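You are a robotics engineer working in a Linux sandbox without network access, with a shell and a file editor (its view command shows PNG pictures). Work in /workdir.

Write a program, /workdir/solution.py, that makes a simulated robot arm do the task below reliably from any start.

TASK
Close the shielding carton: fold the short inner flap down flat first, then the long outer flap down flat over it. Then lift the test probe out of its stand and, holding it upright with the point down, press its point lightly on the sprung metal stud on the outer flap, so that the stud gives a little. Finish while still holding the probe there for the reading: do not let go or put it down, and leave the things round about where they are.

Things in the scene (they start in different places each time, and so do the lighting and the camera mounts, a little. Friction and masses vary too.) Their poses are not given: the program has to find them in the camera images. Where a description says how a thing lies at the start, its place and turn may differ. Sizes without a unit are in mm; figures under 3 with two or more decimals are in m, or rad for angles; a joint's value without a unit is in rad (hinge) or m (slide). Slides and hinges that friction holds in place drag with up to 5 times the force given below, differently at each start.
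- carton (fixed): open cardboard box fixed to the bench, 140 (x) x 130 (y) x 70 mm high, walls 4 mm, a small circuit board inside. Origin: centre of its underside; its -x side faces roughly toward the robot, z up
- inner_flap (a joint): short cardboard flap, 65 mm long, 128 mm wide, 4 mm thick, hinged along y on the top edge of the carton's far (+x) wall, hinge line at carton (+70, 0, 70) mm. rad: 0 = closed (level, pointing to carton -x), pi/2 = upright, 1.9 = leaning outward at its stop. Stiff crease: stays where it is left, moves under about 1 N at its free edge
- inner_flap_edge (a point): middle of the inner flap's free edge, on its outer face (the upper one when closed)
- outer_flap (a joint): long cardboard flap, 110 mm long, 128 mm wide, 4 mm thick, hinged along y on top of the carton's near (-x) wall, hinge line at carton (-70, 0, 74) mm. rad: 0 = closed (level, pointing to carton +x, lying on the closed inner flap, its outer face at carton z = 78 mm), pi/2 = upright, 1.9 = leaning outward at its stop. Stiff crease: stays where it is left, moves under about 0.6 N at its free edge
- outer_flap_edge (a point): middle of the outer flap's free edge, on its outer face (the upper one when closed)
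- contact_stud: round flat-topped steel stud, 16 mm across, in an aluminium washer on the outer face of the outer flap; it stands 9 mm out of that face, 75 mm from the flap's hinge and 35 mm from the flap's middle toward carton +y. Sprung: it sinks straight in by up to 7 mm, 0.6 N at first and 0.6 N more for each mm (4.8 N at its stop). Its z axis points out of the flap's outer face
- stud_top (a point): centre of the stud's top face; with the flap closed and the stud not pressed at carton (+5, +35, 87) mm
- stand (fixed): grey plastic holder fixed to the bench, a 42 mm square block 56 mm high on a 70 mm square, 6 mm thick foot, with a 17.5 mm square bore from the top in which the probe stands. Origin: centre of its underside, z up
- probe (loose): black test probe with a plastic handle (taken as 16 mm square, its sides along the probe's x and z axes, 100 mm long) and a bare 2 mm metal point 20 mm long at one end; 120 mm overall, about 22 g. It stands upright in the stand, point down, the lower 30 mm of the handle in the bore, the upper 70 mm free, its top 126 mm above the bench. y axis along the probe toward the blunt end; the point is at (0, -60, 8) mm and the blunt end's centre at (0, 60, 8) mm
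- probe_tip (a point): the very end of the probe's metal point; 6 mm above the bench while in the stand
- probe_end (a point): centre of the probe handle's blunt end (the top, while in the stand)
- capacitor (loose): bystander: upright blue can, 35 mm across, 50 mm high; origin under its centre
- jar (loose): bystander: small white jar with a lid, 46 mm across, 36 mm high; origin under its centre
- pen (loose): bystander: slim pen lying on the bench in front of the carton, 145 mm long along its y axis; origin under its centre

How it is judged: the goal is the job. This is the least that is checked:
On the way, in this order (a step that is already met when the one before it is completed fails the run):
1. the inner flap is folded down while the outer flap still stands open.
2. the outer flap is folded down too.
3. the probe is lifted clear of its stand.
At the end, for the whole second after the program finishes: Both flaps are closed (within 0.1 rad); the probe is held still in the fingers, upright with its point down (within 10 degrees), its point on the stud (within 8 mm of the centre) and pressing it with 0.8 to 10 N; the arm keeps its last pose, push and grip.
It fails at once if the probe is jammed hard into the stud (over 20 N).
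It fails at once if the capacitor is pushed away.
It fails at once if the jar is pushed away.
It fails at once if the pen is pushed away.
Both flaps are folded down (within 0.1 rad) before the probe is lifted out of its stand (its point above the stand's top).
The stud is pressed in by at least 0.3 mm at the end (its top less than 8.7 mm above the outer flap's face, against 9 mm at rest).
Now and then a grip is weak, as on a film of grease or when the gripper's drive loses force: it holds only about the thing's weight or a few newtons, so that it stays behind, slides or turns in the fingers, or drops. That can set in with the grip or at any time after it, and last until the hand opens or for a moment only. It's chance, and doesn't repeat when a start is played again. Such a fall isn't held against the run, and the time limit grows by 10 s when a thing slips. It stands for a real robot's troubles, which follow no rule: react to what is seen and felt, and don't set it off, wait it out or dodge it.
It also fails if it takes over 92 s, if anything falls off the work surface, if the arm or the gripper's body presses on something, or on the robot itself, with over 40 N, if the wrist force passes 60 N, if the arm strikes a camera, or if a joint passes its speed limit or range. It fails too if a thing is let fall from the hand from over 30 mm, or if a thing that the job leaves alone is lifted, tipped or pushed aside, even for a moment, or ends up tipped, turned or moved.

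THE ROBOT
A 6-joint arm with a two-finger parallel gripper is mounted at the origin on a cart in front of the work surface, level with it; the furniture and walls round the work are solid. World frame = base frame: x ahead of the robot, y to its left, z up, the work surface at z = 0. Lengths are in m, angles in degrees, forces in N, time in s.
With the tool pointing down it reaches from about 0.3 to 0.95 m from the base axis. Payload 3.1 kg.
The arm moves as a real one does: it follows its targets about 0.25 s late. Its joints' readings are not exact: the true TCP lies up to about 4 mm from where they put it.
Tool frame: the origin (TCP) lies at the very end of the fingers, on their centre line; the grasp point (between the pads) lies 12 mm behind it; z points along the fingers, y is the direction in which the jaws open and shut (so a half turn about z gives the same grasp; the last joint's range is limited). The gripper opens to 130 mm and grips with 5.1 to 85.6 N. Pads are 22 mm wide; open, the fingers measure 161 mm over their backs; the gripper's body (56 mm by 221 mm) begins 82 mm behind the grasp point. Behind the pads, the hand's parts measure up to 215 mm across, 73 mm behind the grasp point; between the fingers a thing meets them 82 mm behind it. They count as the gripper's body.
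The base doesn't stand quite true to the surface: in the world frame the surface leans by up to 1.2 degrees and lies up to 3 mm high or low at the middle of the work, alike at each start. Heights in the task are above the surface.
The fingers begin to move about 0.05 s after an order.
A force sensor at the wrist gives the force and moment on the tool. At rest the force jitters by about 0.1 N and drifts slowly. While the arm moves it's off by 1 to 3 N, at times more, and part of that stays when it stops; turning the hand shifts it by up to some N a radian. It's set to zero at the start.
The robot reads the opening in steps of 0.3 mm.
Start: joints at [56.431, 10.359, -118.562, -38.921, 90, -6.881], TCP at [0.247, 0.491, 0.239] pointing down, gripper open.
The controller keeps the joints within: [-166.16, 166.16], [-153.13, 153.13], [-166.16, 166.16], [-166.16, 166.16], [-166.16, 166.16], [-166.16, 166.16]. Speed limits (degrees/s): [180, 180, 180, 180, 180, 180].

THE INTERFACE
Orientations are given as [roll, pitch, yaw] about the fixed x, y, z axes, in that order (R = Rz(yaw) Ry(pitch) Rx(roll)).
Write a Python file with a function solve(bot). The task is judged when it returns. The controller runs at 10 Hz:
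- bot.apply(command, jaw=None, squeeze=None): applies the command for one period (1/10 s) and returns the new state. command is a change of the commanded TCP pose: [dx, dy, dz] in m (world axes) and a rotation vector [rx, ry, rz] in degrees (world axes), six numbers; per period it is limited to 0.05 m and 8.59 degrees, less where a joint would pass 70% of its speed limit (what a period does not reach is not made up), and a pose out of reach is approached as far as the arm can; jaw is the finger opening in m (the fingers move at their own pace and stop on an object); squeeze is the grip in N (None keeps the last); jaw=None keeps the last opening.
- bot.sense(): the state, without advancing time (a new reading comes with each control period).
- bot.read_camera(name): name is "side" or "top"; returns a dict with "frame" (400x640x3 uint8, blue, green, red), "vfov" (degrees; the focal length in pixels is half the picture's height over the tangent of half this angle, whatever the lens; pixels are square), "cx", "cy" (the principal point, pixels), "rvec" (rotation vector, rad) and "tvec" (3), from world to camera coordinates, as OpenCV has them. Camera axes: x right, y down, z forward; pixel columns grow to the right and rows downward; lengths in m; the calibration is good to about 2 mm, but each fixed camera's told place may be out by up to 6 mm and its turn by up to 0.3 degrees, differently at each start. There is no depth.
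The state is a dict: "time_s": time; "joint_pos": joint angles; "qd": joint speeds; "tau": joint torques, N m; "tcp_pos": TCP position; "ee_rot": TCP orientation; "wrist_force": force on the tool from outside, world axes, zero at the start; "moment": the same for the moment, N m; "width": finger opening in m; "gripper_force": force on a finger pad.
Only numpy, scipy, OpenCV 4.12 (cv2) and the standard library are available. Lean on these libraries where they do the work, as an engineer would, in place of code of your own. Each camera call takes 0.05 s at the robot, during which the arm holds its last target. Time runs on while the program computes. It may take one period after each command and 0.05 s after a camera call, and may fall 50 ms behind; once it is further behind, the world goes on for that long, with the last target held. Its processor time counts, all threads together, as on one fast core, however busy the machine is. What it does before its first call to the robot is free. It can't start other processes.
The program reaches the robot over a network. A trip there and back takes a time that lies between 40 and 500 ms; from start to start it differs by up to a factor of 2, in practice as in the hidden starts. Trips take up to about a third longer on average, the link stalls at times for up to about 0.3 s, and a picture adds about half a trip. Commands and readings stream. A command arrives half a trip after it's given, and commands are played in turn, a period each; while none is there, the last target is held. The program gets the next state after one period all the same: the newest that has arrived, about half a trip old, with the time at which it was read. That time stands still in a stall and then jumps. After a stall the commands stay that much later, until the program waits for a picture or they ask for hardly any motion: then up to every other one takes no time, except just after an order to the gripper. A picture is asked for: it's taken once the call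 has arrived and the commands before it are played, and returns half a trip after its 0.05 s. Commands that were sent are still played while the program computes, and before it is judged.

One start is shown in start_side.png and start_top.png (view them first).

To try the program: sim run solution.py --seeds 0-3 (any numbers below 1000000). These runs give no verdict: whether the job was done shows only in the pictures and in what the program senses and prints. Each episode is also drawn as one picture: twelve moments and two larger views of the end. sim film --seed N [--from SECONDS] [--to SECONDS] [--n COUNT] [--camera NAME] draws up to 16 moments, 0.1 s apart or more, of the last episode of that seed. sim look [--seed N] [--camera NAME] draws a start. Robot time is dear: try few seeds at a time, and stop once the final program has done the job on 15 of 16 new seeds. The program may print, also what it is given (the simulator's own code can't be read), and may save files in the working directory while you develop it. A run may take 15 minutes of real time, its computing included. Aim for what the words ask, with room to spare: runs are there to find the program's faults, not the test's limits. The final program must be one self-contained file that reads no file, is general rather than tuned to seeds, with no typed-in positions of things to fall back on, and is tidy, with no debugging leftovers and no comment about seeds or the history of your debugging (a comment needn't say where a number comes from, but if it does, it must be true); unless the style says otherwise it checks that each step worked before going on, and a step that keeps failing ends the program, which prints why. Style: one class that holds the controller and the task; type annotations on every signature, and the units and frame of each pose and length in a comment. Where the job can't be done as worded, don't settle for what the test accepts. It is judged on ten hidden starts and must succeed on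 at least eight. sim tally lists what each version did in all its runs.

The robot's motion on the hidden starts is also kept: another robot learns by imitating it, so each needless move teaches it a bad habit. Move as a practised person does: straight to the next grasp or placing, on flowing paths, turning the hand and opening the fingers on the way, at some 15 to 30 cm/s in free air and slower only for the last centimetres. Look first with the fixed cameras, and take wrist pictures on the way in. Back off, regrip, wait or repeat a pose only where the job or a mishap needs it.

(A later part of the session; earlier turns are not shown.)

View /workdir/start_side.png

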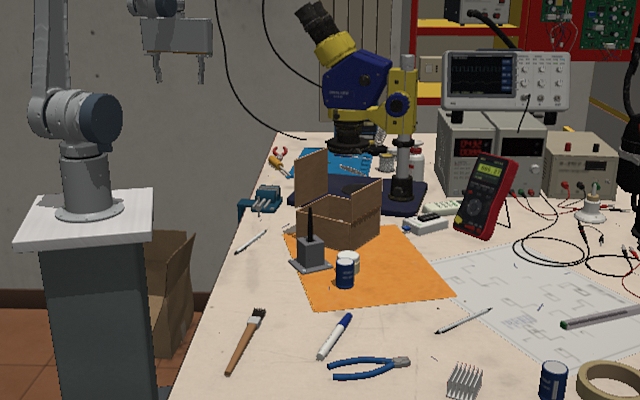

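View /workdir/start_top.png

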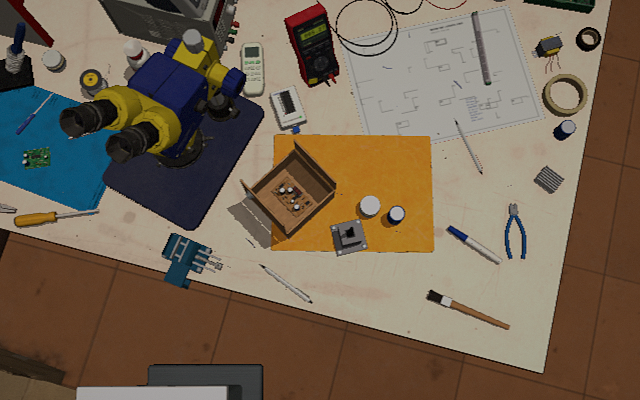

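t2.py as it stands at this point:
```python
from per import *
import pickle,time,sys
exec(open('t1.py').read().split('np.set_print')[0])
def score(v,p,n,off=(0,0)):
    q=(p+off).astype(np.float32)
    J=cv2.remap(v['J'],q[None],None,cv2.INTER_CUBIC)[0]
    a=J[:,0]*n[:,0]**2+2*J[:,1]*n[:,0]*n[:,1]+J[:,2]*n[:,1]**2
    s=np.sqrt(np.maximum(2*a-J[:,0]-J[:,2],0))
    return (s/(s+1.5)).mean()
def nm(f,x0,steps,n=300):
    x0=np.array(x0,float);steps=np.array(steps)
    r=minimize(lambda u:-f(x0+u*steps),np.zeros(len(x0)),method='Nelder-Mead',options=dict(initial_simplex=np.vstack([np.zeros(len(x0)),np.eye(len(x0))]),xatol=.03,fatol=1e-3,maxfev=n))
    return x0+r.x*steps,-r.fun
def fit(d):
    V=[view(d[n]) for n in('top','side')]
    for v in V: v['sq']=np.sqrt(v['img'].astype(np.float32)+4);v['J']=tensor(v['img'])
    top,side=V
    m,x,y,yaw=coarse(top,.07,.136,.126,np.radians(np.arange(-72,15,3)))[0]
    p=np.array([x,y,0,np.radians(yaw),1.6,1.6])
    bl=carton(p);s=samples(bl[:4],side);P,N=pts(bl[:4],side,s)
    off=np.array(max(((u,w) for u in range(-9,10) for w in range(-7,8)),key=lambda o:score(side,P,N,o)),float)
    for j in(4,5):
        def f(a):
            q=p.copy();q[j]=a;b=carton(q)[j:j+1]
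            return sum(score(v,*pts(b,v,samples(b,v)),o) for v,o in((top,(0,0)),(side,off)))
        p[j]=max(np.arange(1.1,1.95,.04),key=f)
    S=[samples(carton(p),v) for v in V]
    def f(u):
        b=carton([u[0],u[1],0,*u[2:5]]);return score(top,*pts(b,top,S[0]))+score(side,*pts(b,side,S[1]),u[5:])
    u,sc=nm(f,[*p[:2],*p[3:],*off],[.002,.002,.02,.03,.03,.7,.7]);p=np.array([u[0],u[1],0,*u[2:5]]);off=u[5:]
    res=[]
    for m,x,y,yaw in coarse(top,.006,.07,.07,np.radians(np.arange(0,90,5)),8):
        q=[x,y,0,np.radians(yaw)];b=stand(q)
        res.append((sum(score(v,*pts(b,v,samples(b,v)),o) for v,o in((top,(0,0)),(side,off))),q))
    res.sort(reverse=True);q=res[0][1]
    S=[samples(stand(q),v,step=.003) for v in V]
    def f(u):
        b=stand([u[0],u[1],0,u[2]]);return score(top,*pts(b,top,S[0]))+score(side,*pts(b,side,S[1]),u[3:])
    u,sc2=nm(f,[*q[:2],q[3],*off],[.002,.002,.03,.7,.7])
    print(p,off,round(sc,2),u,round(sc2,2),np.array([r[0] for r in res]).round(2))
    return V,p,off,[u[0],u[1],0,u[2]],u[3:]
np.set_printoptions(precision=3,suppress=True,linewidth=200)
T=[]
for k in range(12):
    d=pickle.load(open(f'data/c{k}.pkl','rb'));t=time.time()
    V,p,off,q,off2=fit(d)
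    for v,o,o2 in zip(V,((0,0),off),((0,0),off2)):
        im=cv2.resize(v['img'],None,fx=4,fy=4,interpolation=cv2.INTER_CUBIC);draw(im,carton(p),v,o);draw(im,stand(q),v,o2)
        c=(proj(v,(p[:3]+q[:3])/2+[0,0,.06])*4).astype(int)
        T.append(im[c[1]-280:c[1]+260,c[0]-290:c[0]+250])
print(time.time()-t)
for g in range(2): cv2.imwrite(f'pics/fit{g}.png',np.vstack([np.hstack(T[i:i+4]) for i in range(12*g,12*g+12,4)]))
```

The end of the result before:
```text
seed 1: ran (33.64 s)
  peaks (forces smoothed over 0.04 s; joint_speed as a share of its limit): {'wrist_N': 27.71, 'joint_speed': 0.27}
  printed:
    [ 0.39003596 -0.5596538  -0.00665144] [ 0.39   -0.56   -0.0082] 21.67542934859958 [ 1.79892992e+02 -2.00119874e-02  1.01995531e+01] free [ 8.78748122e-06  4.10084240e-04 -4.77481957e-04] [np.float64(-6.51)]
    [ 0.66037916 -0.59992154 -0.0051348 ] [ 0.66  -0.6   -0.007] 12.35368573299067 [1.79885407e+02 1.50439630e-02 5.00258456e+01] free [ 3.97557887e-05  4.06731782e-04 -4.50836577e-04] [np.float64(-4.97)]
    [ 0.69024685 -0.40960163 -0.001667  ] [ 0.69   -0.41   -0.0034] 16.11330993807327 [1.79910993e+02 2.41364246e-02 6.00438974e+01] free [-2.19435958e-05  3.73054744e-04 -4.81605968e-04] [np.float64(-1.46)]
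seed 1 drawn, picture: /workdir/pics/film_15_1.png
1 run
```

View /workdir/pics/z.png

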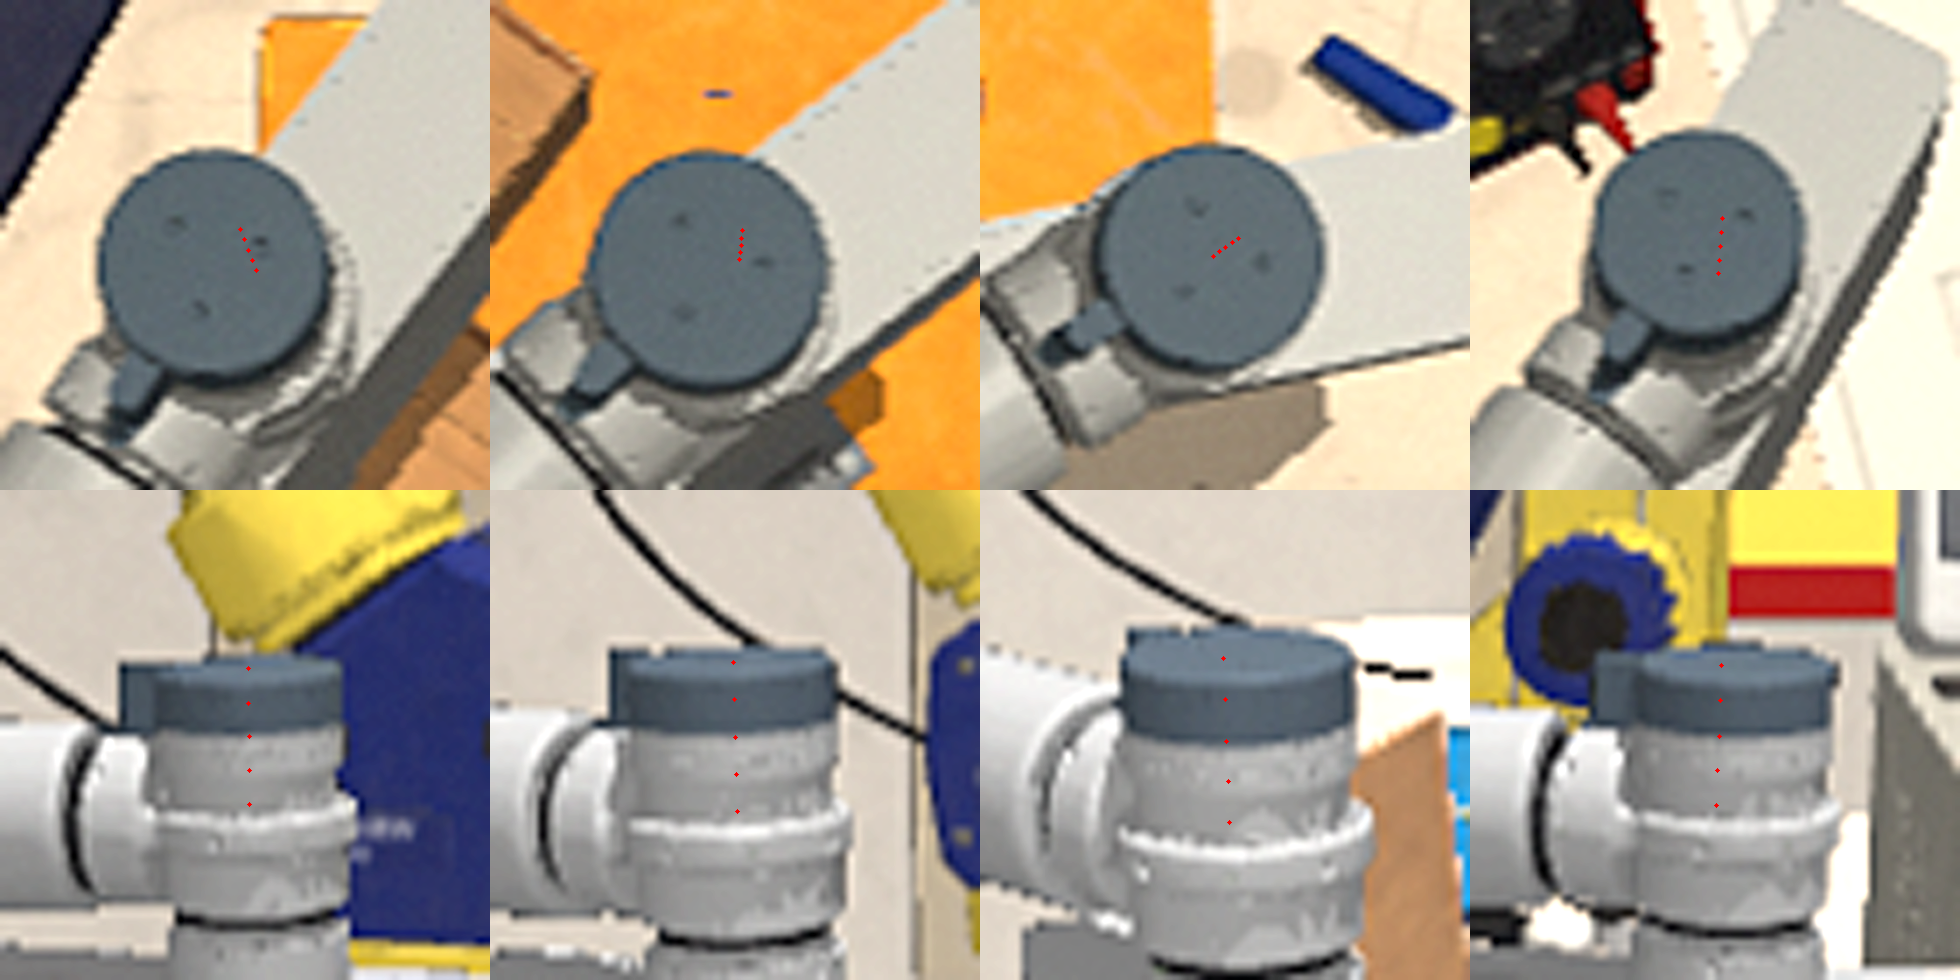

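```bash
cd /workdir; cat > solution.py <<'E'
"""Close the carton's two flaps, then hold the test probe on the sprung stud.

Units: m, rad, N, s, and px in pictures, unless a comment says otherwise.
World frame: the arm's base frame, as its joint readings give it.
Sight frame: the world as the top camera's told pose gives it; it is a few mm
off the world frame, by an amount measured on the arm's own wrist.
"""
from typing import Any, Callable, Optional, Sequence

import cv2
import numpy as np
from scipy.interpolate import BSpline
from scipy.optimize import minimize
from scipy.spatial.transform import Rotation

Array = np.ndarray
# Hand pose, world frame: TCP x, y, z (m); heading of the jaw axis, lean of the wrist
# toward that heading, and tilt about the jaw axis (rad).
Pose = np.ndarray
# A box: its 4x4 frame, and its low and high corners in that frame (m).
Box = tuple[Array, Array, Array]
# A picture: "image", edge "tensor", 3x4 projection "P" and camera centre "eye" (m, sight frame).
View = dict[str, Array]

PERIOD = 0.1                                        # s
FREE_SPEED = 0.28                                   # m/s
ACCELERATION = 0.6                                  # m/s^2
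TURN_RADIUS = 0.2                                   # m of path that 1 rad of turning counts as
ANSWER_TIME = 0.8                                   # s until a command has shown in full in the readings
ARM_STIFFNESS = 10000.0                             # N/m, vertically
FORCE_LIMIT = 35.0                                  # N at the wrist
TRIES = 4

START = np.array([0.247, 0.491, 0.239, np.radians(-26.688), 0.0, 0.0])  # the arm's start Pose
SWING_RADIUS = 0.35                                 # m from the base axis, inside the bench's instruments
SWING_HEIGHT = 0.23                                 # m, world z
# The bench's lean, measured by touch: world z = BENCH @ (x, y, 1), m.
BENCH = np.array([0.008, 0.0165, -0.0004])
CAP_HEIGHT, CAP_RADIUS = 0.281, 0.0275              # m: the wrist's round cap, on the tool axis behind the TCP
FINGER = 0.009                                      # m: half the thickness of the shut fingertips

# Flaps. hinge: m, carton frame; turn: heading of the closed flap in the carton frame, rad;
# length, and push (from the hinge to where the fingers bear): m; lean: of the hand, rad.
INNER = dict(name="inner", hinge=(0.070, 0.0, 0.070), turn=np.pi, length=0.065, push=0.047, lean=0.44)
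OUTER = dict(name="outer", hinge=(-0.070, 0.0, 0.074), turn=0.0, length=0.110, push=0.086, lean=0.0)
CARD = 0.004                                        # m: thickness of the cardboard
PUSH_LINE = -0.018                                  # m, carton y: the fingers pass beside the stud
STUD_TOP = (0.005, 0.035, 0.087)                    # m, carton frame
STUD_PRELOAD, STUD_RATE = 0.6, 600.0                # N, N/m
PRESS, PRESS_RANGE = 2.3, (1.5, 3.6)                # N on the stud

GRIP_HEIGHT = 0.075                                 # m, stand frame: TCP at the grip
TIP_HEIGHT = 0.006                                  # m, stand frame: the probe's point
HANDLE = 0.016                                      # m across
JAW_OPEN = 0.055                                    # m
SQUEEZE = 20.0                                      # N
HOVER = 0.040                                       # m from the point to the stud while carrying

CORNERS = np.array([[i >> 2 & 1, i >> 1 & 1, i & 1] for i in range(8)])
EDGES = np.array([(a, a | bit) for a in range(8) for bit in (1, 2, 4) if not a & bit])


def frame(origin: Sequence[float], yaw: float = 0.0, rise: float = 0.0) -> Array:
    """4x4 frame at origin (m), turned by yaw about z, its x axis raised by rise (rad)."""
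    matrix = np.eye(4)
    matrix[:3, :3] = Rotation.from_euler("ZY", [yaw, -rise]).as_matrix()
    matrix[:3, 3] = origin
    return matrix


def on_bench(place: Sequence[float]) -> Array:
    """4x4 frame of a thing standing on the bench at place: x, y (m), yaw (rad)."""
    lean = frame((place[0], place[1], BENCH @ (place[0], place[1], 1.0)))
    lean[:3, :3] = Rotation.from_rotvec([BENCH[1], -BENCH[0], 0.0]).as_matrix()
    return lean @ frame((0.0, 0.0, 0.0), place[2])


def transform(matrix: Array, points: Any) -> Array:
    """Points (m) given in a 4x4 frame, in that frame's parent."""
    return np.asarray(points) @ matrix[:3, :3].T + matrix[:3, 3]


def orientation(pose: Pose) -> Rotation:
    """The tool's orientation in the world frame."""
    return Rotation.from_euler("ZXY", [pose[3] + np.pi / 2, np.pi + pose[4], pose[5]])


def nearest(angle: float, wanted: float, step: float) -> float:
    """The angle, give or take whole steps, that is nearest to the wanted one (rad)."""
    return angle + step * round((wanted - angle) / step)


def box(matrix: Array, low: Sequence[float], high: Sequence[float]) -> Box:
    """A box from its corners in mm, in the given 4x4 frame."""
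    return matrix, np.array(low) / 1000, np.array(high) / 1000


def carton_model(state: Sequence[float]) -> list[Box]:
    """Four walls and two flaps. state: x, y (m, sight frame), yaw, inner and outer flap angle (rad)."""
    base = on_bench(state)
    walls = [box(base, (-70, y, 0), (70, y + 4, 70)) for y in (-65, 61)]
    walls += [box(base, (x, -65, 0), (x + 4, 65, 70)) for x in (-70, 66)]
    return walls + [box(base @ frame(flap["hinge"], flap["turn"], angle), (0, -64, 0), (1000 * flap["length"], 64, 4))
                    for flap, angle in zip((INNER, OUTER), state[3:5])]


def stand_model(place: Sequence[float]) -> list[Box]:
    """Foot and block. place: x, y (m, sight frame), yaw (rad)."""
    base = on_bench(place)
    return [box(base, (-35, -35, 0), (35, 35, 6)), box(base, (-21, -21, 6), (21, 21, 56))]


def project(view: View, points: Array) -> Array:
    """Pixels of points given in m, sight frame."""
    image = points @ view["P"][:, :3].T + view["P"][:, 3]
    return image[..., :2] / image[..., 2:]


def shifted(view: View, shift: Sequence[float]) -> View:
    """The view with its projection moved by shift (px)."""
    return {**view, "P": np.array([[1, 0, shift[0]], [0, 1, shift[1]], [0, 0, 1]]) @ view["P"]}


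def corners(boxes: list[Box]) -> Array:
    """The boxes' corners (m, sight frame), eight to a box."""
    return np.vstack([transform(matrix, low + CORNERS * (high - low)) for matrix, low, high in boxes])


def visible_edges(view: View, boxes: list[Box], spacing: float = 0.004) -> tuple[Array, Array]:
    """Samples, spacing (m) apart, of the long edges in sight: corner pairs, and shares of the way between them."""
    points = corners(boxes)
    pairs = np.vstack([EDGES + 8 * i for i in range(len(boxes))])
    lengths = np.linalg.norm(points[pairs[:, 0]] - points[pairs[:, 1]], axis=1)
    counts = np.where(lengths > 3 * spacing, lengths / spacing, 0).astype(int)
    pairs = np.repeat(pairs, counts, axis=0)
    shares = np.concatenate([(np.arange(n) + 0.5) / n for n in counts if n])[:, None]
    samples = points[pairs[:, 0]] * (1 - shares) + points[pairs[:, 1]] * shares
    seen = np.ones(len(samples), bool)
    for matrix, low, high in boxes:
        origin = (samples - matrix[:3, 3]) @ matrix[:3, :3]
        ray = (view["eye"] - samples) @ matrix[:3, :3] + 1e-12
        near, far = (low + 2e-4 - origin) / ray, (high - 2e-4 - origin) / ray
        seen &= np.minimum(near, far).max(axis=1).clip(0) >= np.maximum(near, far).min(axis=1)
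    return pairs[seen], shares[seen]


def edge_support(view: View, pixels: Array, tangents: Array) -> float:
    """How well (0 to 1) the picture shows edges along the tangents at the pixels."""
    xx, xy, yy = cv2.remap(view["tensor"], pixels[None].astype(np.float32), None, cv2.INTER_CUBIC)[0].T
    tx, ty = (tangents / (np.linalg.norm(tangents, axis=1, keepdims=True) + 1e-9)).T
    strength = np.sqrt(np.maximum((xx - yy) * (ty * ty - tx * tx) - 4 * xy * tx * ty, 0))
    return float(np.mean(strength / (strength + 1.5)))


def model_support(view: View, boxes: list[Box], edges: Optional[tuple[Array, Array]] = None) -> float:
    """How well (0 to 1) the picture shows the boxes' edges."""
    pairs, shares = edges or visible_edges(view, boxes)
    ends = project(view, corners(boxes))[pairs]
    tangents = ends[:, 1] - ends[:, 0]
    return edge_support(view, ends[:, 0] + shares * tangents, tangents)


def climb(score: Callable[[Array], float], start: Sequence[float], steps: Sequence[float]) -> tuple[Array, float]:
    """The score's peak near start, and its height; steps are the first trial steps."""
    size = len(start)
    options = dict(initial_simplex=np.vstack([np.zeros(size), np.eye(size)]), xatol=0.03, fatol=1e-3, maxfev=350)
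    best = minimize(lambda u: -score(start + u * steps), np.zeros(size), method="Nelder-Mead", options=options)
    return start + best.x * steps, -best.fun


def rectangles(view: View, size: tuple[float, float], height: float, yaws: Array) -> list[Array]:
    """Likely places (x, y in m, sight frame; yaw), best first, of a level rectangle of size at height (m)."""
    cell, cells = 0.002, 340
    middle = np.linalg.solve(view["P"][:, [0, 1, 3]], [*(np.array(view["image"].shape[1::-1]) / 2), 1.0])
    grid = np.array([[cell, 0, -cell * cells / 2], [0, cell, -cell * cells / 2], [0, 0, height], [0, 0, 1]])
    a, b = (round(side / 2 / cell) for side in size)
    found = []
    for yaw in yaws:
        plane = on_bench([*(middle[:2] / middle[2]), yaw]) @ grid
        flat = cv2.warpPerspective(view["image"], view["P"] @ plane, (cells, cells),
                                   flags=cv2.INTER_LINEAR | cv2.WARP_INVERSE_MAP)
        ex, ey = (cv2.transform(np.abs(cv2.Sobel(flat, -1, dx, 1 - dx, ksize=1)), np.ones((1, 3))) for dx in (1, 0))
        ex, ey = cv2.blur(ex / (ex + 2), (3, 2 * b + 1)), cv2.blur(ey / (ey + 2), (2 * a + 1, 3))
        _, score, _, at = cv2.minMaxLoc(np.roll(ex, a, 1) * np.roll(ex, -a, 1) * np.roll(ey, b, 0) * np.roll(ey, -b, 0))
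        found.append((score, *(plane @ [*at, 1])[:2], yaw))
    return [np.array(entry[1:]) for entry in sorted(found, reverse=True)]


def fit_model(model: Callable[[Array], list[Box]], state: Array, top: View, side: View) -> tuple[Array, Array, float]:
    """Refined state of a model, the side view's shift (px) that goes with it, and their support (0 to 1)."""
    top_edges, side_edges = visible_edges(top, model(state)), visible_edges(side, model(state))

    def support(trial: Array) -> float:
        boxes = model(trial[2:])
        return (model_support(top, boxes, top_edges) + model_support(shifted(side, trial[:2]), boxes, side_edges)) / 2

    best, score = climb(support, np.r_[0.0, 0.0, state], [0.7, 0.7, 0.002, 0.002] + [0.03] * (len(state) - 2))
    return best[2:], best[:2], score


def find_carton(top: View, side: View) -> tuple[Array, Array, float]:
    """The carton's state (see carton_model), the side view's shift (px), and their support."""
    fits = []
    for place in rectangles(top, (0.136, 0.126), 0.070, np.radians(np.arange(-81, 15, 3))):
        if len(fits) == 3 or any(np.linalg.norm(place[:2] - fit[0][:2]) < 0.004 for fit in fits):
            continue
        state = np.r_[place, np.pi / 2, np.pi / 2]
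        walls = carton_model(state)[:4]
        edges = visible_edges(side, walls)
        shift = max(((u, v) for u in range(-10, 11) for v in range(-8, 9)),
                    key=lambda trial: model_support(shifted(side, trial), walls, edges))
        views = top, shifted(side, shift)
        for flap in (0, 1):
            state[3 + flap] = max(np.arange(1.1, 1.95, 0.04), key=lambda angle: sum(
                model_support(view, [carton_model([*place, angle, angle])[4 + flap]]) for view in views))
        state, extra, score = fit_model(carton_model, state, *views)
        fits.append((state, shift + extra, score))
        if score > 0.44:
            break
    return max(fits, key=lambda fit: fit[2])


def find_stand(top: View, side: View) -> tuple[Array, float]:
    """The stand's place (see stand_model) and its support."""
    places = rectangles(top, (0.070, 0.070), 0.006, np.radians(np.arange(0, 90, 5)))
    place = max(places, key=lambda trial: sum(model_support(view, stand_model(trial)) for view in (top, side)))
    place, _, score = fit_model(stand_model, place, top, side)
    return place, score


def find_disc(view: View, centre: Array, radius: float, reach: float) -> tuple[Array, float]:
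    """Offset (x, y in m) of a level disc seen within reach of centre (m, sight frame), and its support."""
    turns = np.linspace(0, 2 * np.pi, 72, endpoint=False)
    rim = centre + radius * np.c_[np.cos(turns), np.sin(turns), 0 * turns]
    tangents = project(view, np.roll(rim, 1, axis=0)) - project(view, np.roll(rim, -1, axis=0))

    def support(offset: Sequence[float]) -> float:
        return edge_support(view, project(view, rim + [*offset, 0.0]), tangents)

    trials = np.arange(-reach, reach, 0.0015)
    return climb(support, np.array(max(((x, y) for x in trials for y in trials), key=support)), [0.001, 0.001])


def trajectory(poses: Array, speeds: Array) -> Array:
    """Poses, one a period, on a smooth curve from rest to rest that rounds the corners of the given poses."""
    degree = min(2, len(poses) - 1)
    knots = np.r_[[0.0] * degree, np.linspace(0, 1, len(poses) - degree + 1), [1.0] * degree]
    curve = BSpline(knots, np.c_[poses, speeds], degree)(np.linspace(0, 1, 40 * len(poses)))
    moves = np.diff(curve[:, :6], axis=0) * np.repeat([1.0, TURN_RADIUS], 3)
    lengths = np.linalg.norm(moves, axis=1) + 1e-9
    bends = np.linalg.norm(np.diff(moves / lengths[:, None], axis=0), axis=1) / lengths[1:] + 1e-9
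    squared = np.r_[0.0, np.minimum(curve[1:-1, 6] ** 2, ACCELERATION / bends), 0.0]
    gain = 2 * ACCELERATION * np.r_[0.0, lengths.cumsum()]
    speed = np.sqrt(np.minimum(np.minimum.accumulate(squared - gain) + gain,
                               np.minimum.accumulate((squared + gain)[::-1])[::-1] - gain).clip(0))
    times = np.r_[0.0, np.cumsum(2 * lengths / (speed[1:] + speed[:-1] + 1e-9))]
    ticks = np.linspace(0, times[-1], int(np.ceil(times[-1] / PERIOD)) + 1)[1:]
    return np.column_stack([np.interp(ticks, times, column) for column in curve[:, :6].T])


class ProbeTask:
    """The arm's controller and the task's steps. A step that keeps failing raises RuntimeError."""

    def __init__(self, bot: Any) -> None:
        self.bot = bot
        self.state: dict[str, Any] = bot.sense()
        self.history = [self.state]
        self.target: Pose = START.copy()
        self.side_shift = np.zeros(2)       # px: puts the side camera in the sight frame
        self.sight_error = np.zeros(3)      # m: sight frame position minus world frame position
        self.carton = np.zeros(5)           # see carton_model
        self.stand = np.zeros(3)            # see stand_model
        self.before: dict[str, View] = {}   # the first pictures

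    # Control

    def command(self, pose: Pose, jaw: Optional[float] = None) -> None:
        """Send one period's command; jaw is an opening (m)."""
        turn = (orientation(pose) * orientation(self.target).inv()).as_rotvec(degrees=True)
        self.state = self.bot.apply([*(pose[:3] - self.target[:3]), *turn], jaw=jaw, squeeze=SQUEEZE)
        self.target = np.array(pose)
        self.history.append(self.state)

    def move(self, path: Sequence[tuple[Pose, float]], jaw: Optional[float] = None, jaw_after: int = 0,
             stop: Optional[Callable[[], bool]] = None) -> bool:
        """Flow along (pose, speed in m/s) pairs, ordering jaw (m) after some periods; False if stop() cut it short."""
        poses = np.array([self.target] + [pose for pose, _ in path])
        speeds = np.array([path[0][1]] + [speed for _, speed in path])
        for tick, pose in enumerate(trajectory(poses, speeds)):
            self.command(pose, jaw if tick == jaw_after else None)
            if np.linalg.norm(self.state["wrist_force"]) > FORCE_LIMIT:
                self.yield_to_contact()
                raise RuntimeError("the hand ran into something")
            if stop and stop():
                return False
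        return True

    def wait(self, seconds: float, until: Optional[Callable[[], bool]] = None) -> bool:
        """Hold the target for a time; True as soon as until() is met."""
        end = self.state["time_s"] + seconds - PERIOD / 2
        while not (until and until()):
            if self.state["time_s"] >= end:
                return False
            self.command(self.target)
        return True

    def yield_to_contact(self) -> None:
        """Draw the target back to where the arm is."""
        while np.linalg.norm(gap := self.state["tcp_pos"] - self.target[:3]) > 0.04:
            self.command(self.target + np.r_[0.04 * gap / np.linalg.norm(gap), 0, 0, 0])
        self.command(np.r_[self.state["tcp_pos"], self.target[3:]])

    def raised(self, height: float) -> Pose:
        """The target pose, higher by height (m)."""
        return self.target + [0, 0, height, 0, 0, 0]

    def lift_force(self, since: int, low: float, high: float) -> float:
        """Median upward force (N) in the readings from index since on with the TCP between two world heights (m)."""
        readings = self.history[since:]
        forces = [reading["wrist_force"][2] for reading in readings if low < reading["tcp_pos"][2] < high]
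        return float(np.median(forces)) if forces else np.inf

    # Sight

    def look(self, name: str) -> View:
        """Take a picture."""
        shot = self.bot.read_camera(name)
        self.state = self.bot.sense()
        focal = len(shot["frame"]) / 2 / np.tan(np.radians(shot["vfov"]) / 2)
        lens = np.array([[focal, 0, shot["cx"]], [0, focal, shot["cy"]], [0, 0, 1]])
        rotation = Rotation.from_rotvec(shot["rvec"]).as_matrix()
        image = np.sqrt(shot["frame"].astype(np.float32) + 4)
        gx, gy = cv2.Scharr(image, -1, 1, 0) / 32, cv2.Scharr(image, -1, 0, 1) / 32
        tensor = cv2.merge([cv2.transform(part, np.ones((1, 3))) for part in (gx * gx, gx * gy, gy * gy)])
        view = dict(image=image, tensor=tensor, P=lens @ np.c_[rotation, shot["tvec"]], eye=-rotation.T @ shot["tvec"])
        return shifted(view, self.side_shift) if name == "side" else view

    def world(self, place: Array) -> Array:
        """4x4 frame, in the world frame, of a thing seen at place (x, y in m, sight frame; yaw)."""
        return on_bench(place[:3] - self.sight_error)

    def survey(self) -> None:
        """Find the carton, its flaps and the stand."""
        for _ in range(TRIES):
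            top, side = self.look("top"), self.look("side")
            self.carton, shift, carton_support = find_carton(top, side)
            side = shifted(side, shift)
            self.stand, stand_support = find_stand(top, side)
            print(f"carton {self.carton.round(4)} ({carton_support:.2f}), stand {self.stand.round(4)} ({stand_support:.2f})")
            if min(carton_support, stand_support) > 0.33:
                self.side_shift, self.before = shift, dict(top=top, side=side)
                return
        raise RuntimeError("the carton or the stand was not found in the pictures")

    def calibrate(self) -> None:
        """Measure the top camera's error on the wrist's cap, with the hand upright and at rest."""
        for _ in range(TRIES):
            top = self.look("top")
            axis = Rotation.from_euler("xyz", self.state["ee_rot"], degrees=True).apply([0, 0, 1])
            offset, support = find_disc(top, self.state["tcp_pos"] - CAP_HEIGHT * axis, CAP_RADIUS, 0.018)
            print(f"top camera off by {(1000 * offset).round(1)} mm ({support:.2f})")
            if support > 0.35:
                # The share of the error that is a turn of the camera grows on the way down to the bench.
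                self.sight_error = np.r_[1.12 * offset, 0.0]
                return
        raise RuntimeError("the wrist was not found in the top picture")

    # Flaps

    def fold(self, flap: dict[str, Any], angle: float, way_in: list[tuple[Pose, float]]) -> None:
        """Reach over a flap that stands at angle (rad), push it round its hinge with shut fingers and seat it."""
        hinge = self.world(self.carton) @ frame(np.add(flap["hinge"], (0, PUSH_LINE, 0)), flap["turn"])

        def at(inward: float, up: float) -> Pose:
            """inward, up: m from the hinge."""
            return np.r_[transform(hinge, (inward, 0, up)), self.carton[2], flap["lean"], 0]

        def pushing(turn: float) -> Pose:
            """The fingertips on the flap's outer face, with the flap at turn (rad)."""
            out = CARD + FINGER * abs(np.sin(turn - flap["lean"]))
            return at(*transform(frame((0, 0, 0), rise=turn), (flap["push"], 0, out))[::2])

        edge = flap["length"] * np.array([np.cos(angle), np.sin(angle)])
        behind = min(edge[0], flap["push"] * np.cos(angle)) - 0.036
        closed = pushing(0.0)
        path = way_in + [(at(behind - 0.006, edge[1] + 0.040), FREE_SPEED),
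                         (at(behind, flap["push"] * np.sin(angle) + 0.002), 0.16)]
        path += [(pushing(turn), 0.12) for turn in np.linspace(min(angle, 1.6) - 0.1, 0.25, 5)]
        path += [(closed + [0, 0, 0.005, 0, 0, 0], 0.04), (closed - [0, 0, 0.0005, 0, 0, 0], 0.02)]
        since = len(self.history)
        self.move(path, jaw=0.0)

        def seated() -> bool:
            """The flap bears on its stop: near the closed height, the force outgrows the crease's drag."""
            drag = self.lift_force(since, closed[2] + 0.003, closed[2] + 0.020)
            return self.state["tcp_pos"][2] < closed[2] + 0.003 and self.state["wrist_force"][2] > drag + 3.0

        for _ in range(2 * TRIES):
            if self.wait(ANSWER_TIME, seated):
                print(f"{flap['name']} flap closed, {1000 * (self.state['tcp_pos'][2] - closed[2]):+.1f} mm")
                return
            self.command(self.raised(-8.0 / ARM_STIFFNESS))
        raise RuntimeError(f"the {flap['name']} flap was not felt to close")

    def close_carton(self) -> None:
        """Swing round to the carton and fold both flaps."""
        base, heading = self.world(self.carton), self.carton[2]
        over = transform(base, (-0.070, PUSH_LINE, SWING_HEIGHT))
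        bearings = np.linspace(np.arctan2(START[1], START[0]), np.arctan2(over[1], over[0]), 5)[2:4]
        swing = [np.r_[SWING_RADIUS * np.cos(bearing), SWING_RADIUS * np.sin(bearing), SWING_HEIGHT, heading, 0, 0]
                 for bearing in bearings]
        self.fold(INNER, self.carton[3], [(pose, FREE_SPEED) for pose in swing + [np.r_[over, heading, 0.2, 0]]])
        rise = [np.r_[transform(base, (0.025, PUSH_LINE, 0.140)), heading, INNER["lean"], 0],
                np.r_[transform(base, (-0.010, PUSH_LINE, 0.220)), heading, 0.2, 0]]
        self.fold(OUTER, self.carton[4], [(pose, FREE_SPEED) for pose in rise])

    # Probe

    def holding(self) -> bool:
        """The fingers are shut on something as thick as the handle."""
        return abs(self.state["width"] - HANDLE) < 0.003

    def grip(self) -> bool:
        """Shut the fingers on the probe in its stand, and centre the hand on it by feel."""
        self.wait(0.2)
        self.command(self.target, jaw=0.0)
        free = self.state["wrist_force"]
        self.wait(1.5, lambda: self.state["gripper_force"] > 1.0 or self.state["width"] < HANDLE / 2)
        self.wait(PERIOD)
        across = np.array([np.cos(self.target[3]), np.sin(self.target[3]), 0.0])
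        for _ in range(TRIES):
            push = (self.state["wrist_force"] - free) @ across
            print(f"grip: {1000 * self.state['width']:.1f} mm, {self.state['gripper_force']:.1f} N, pushed sideways by {push:.1f} N")
            if abs(push) < 5.0:
                break
            self.command(self.target + np.r_[across * push / 5000.0, 0, 0, 0])
            self.wait(ANSWER_TIME)
        return self.holding()

    def run(self) -> None:
        """Do the whole job."""
        self.survey()
        self.close_carton()
        self.calibrate()
        heading = self.carton[2] - 0.26
        grasp = np.r_[transform(self.world(self.stand), (0, 0, GRIP_HEIGHT)), nearest(self.stand[2], heading, np.pi / 2), 0, 0]
        up = np.array([0, 0, 1, 0, 0, 0])
        self.move([(self.raised(0.075), FREE_SPEED), (grasp + 0.095 * up, FREE_SPEED), (grasp + 0.045 * up, 0.15), (grasp, 0.08)],
                  jaw=JAW_OPEN, jaw_after=4)
        self.grip()
        touch = np.r_[transform(self.world(self.carton), STUD_TOP), heading, 0, 0] + (GRIP_HEIGHT - TIP_HEIGHT) * up
        self.move([(self.raised(0.06), 0.12), (self.raised(0.135), FREE_SPEED), (touch + HOVER * up, FREE_SPEED)])
        self.wait(0.2)
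        self.look("side")
        self.look("top")
        since = len(self.history)
        self.move([(touch + 0.012 * up, 0.08), (touch + 0.005 * up, 0.015), (touch - 0.0025 * up, 0.012)])
        self.wait(1.2)
        print(self.state["wrist_force"][2] - self.lift_force(since, touch[2] + 0.002, touch[2] + 0.02), touch)
        self.look("side")
        self.look("top")


def solve(bot: Any) -> None:
    """Entry point."""
    cv2.setNumThreads(1)
    try:
        ProbeTask(bot).run()
    except RuntimeError as error:
        print(f"stopped: {error}")
E
cat > wrap.txt <<'E'

import pickle as _pk
_solve=solve
class _B:
    def __init__(s,b): s.b=b;s.L=[];s.pics=[];s.t=None
    def sense(s): return s.b.sense()
    def apply(s,c,jaw=None,squeeze=None):
        st=s.b.apply(c,jaw=jaw,squeeze=squeeze);s.L.append((np.array(c),jaw,st));return st
    def read_camera(s,n):
        d=s.b.read_camera(n);s.pics.append((n,d,s.b.sense(),len(s.L)));return d
def solve(bot):
    b=_B(bot);cv2.setNumThreads(1);t=ProbeTask(b)
    try: t.run()
    except RuntimeError as e: print('stopped:',e)
    finally:
        n=len(b.L);st=b.sense()
        for c in('side','top'): b.read_camera(c)
        k='%04d_%04d'%(round(t.carton[0]*1e4),round(-t.stand[1]*1e4));print('log',k,'t=%.1f'%st['time_s'])
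        _pk.dump((b.L,b.pics,{a:v for a,v in vars(t).items() if a not in('bot','before','history')}),open('/workdir/log/r_%s.pkl'%k,'wb'))
E
cat > r.sh <<'E'
cat solution.py wrap.txt > dev.py; sim run dev.py --seeds $1
E
cat > off.py <<'E'
import pickle,time,glob,numpy as np,cv2
from solution import *
cv2.setNumThreads(1)
class F:
    def __init__(s,d): s.d=d
    def sense(s): return s.d['s']
    def read_camera(s,n): return s.d[n]
if __name__=='__main__':
  for f in sorted(glob.glob('data/*.pkl')):
    t=ProbeTask(F(pickle.load(open(f,'rb'))));t0=time.time();t.survey();print('   ',f,t.side_shift.round(1),round(time.time()-t0,2))
E
python3 off.py
```

```text
carton [ 0.5423 -0.3002 -0.8083  1.6455  1.5599] (0.47), stand [ 0.4589 -0.4334  0.7542] (0.52)
    data/c0.pkl [-3.  -0.2] 0.31
carton [ 0.5404 -0.3393 -0.3888  1.7637  1.622 ] (0.53), stand [ 0.4741 -0.4854  0.7123] (0.55)
    data/c1.pkl [ 0.2 -0.7] 0.33
carton [ 0.5145 -0.2426 -0.5388  1.6285  1.5333] (0.46), stand [ 0.4471 -0.3969  1.1198] (0.43)
    data/c10.pkl [-1.4 -3.4] 0.29
carton [ 0.5427 -0.2492 -0.5651  1.401   1.4518] (0.47), stand [ 0.4565 -0.3748  0.4989] (0.41)
    data/c11.pkl [ 2.6 -3.5] 0.28
carton [ 0.5412 -0.2602 -0.6616  1.7914  1.6595] (0.49), stand [ 0.4478 -0.392   0.64  ] (0.50)
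    data/c2.pkl [4.2 0.9] 0.32
carton [ 0.546  -0.2607 -0.5183  1.5435  1.7215] (0.51), stand [ 0.491  -0.4088  0.5071] (0.48)
    data/c3.pkl [-2.8 -3.1] 0.3
carton [ 0.5412 -0.335  -0.7913  1.6176  1.5862] (0.51), stand [ 0.444  -0.4672  0.317 ] (0.52)
    data/c4.pkl [ 2.2 -0.2] 0.34
carton [ 0.5625 -0.2637 -0.413   1.7186  1.7381] (0.49), stand [ 0.5161 -0.4103  0.9946] (0.46)
    data/c5.pkl [ 1.  -2.6] 0.28
carton [ 0.5627 -0.2769 -1.0373  1.6675  1.7096] (0.57), stand [ 0.419  -0.3525 -0.0212] (0.60)
    data/c6.pkl [-1.6 -3.2] 0.28
carton [ 0.535  -0.2382 -0.4864  1.4096  1.6106] (0.50), stand [ 0.4689 -0.376   1.1362] (0.57)
    data/c7.pkl [-3.8 -0.7] 0.27
carton [ 0.4866 -0.2472 -0.4753  1.42    1.4731] (0.47), stand [ 0.4482 -0.4104  0.7986] (0.52)
    data/c8.pkl [ 0.8 -0.3] 0.54
carton [ 0.5821 -0.2588 -0.4524  1.7539  1.7292] (0.49), stand [ 0.5444 -0.4099  1.2547] (0.52)
    data/c9.pkl [-6.5 -0.3] 0.29
```

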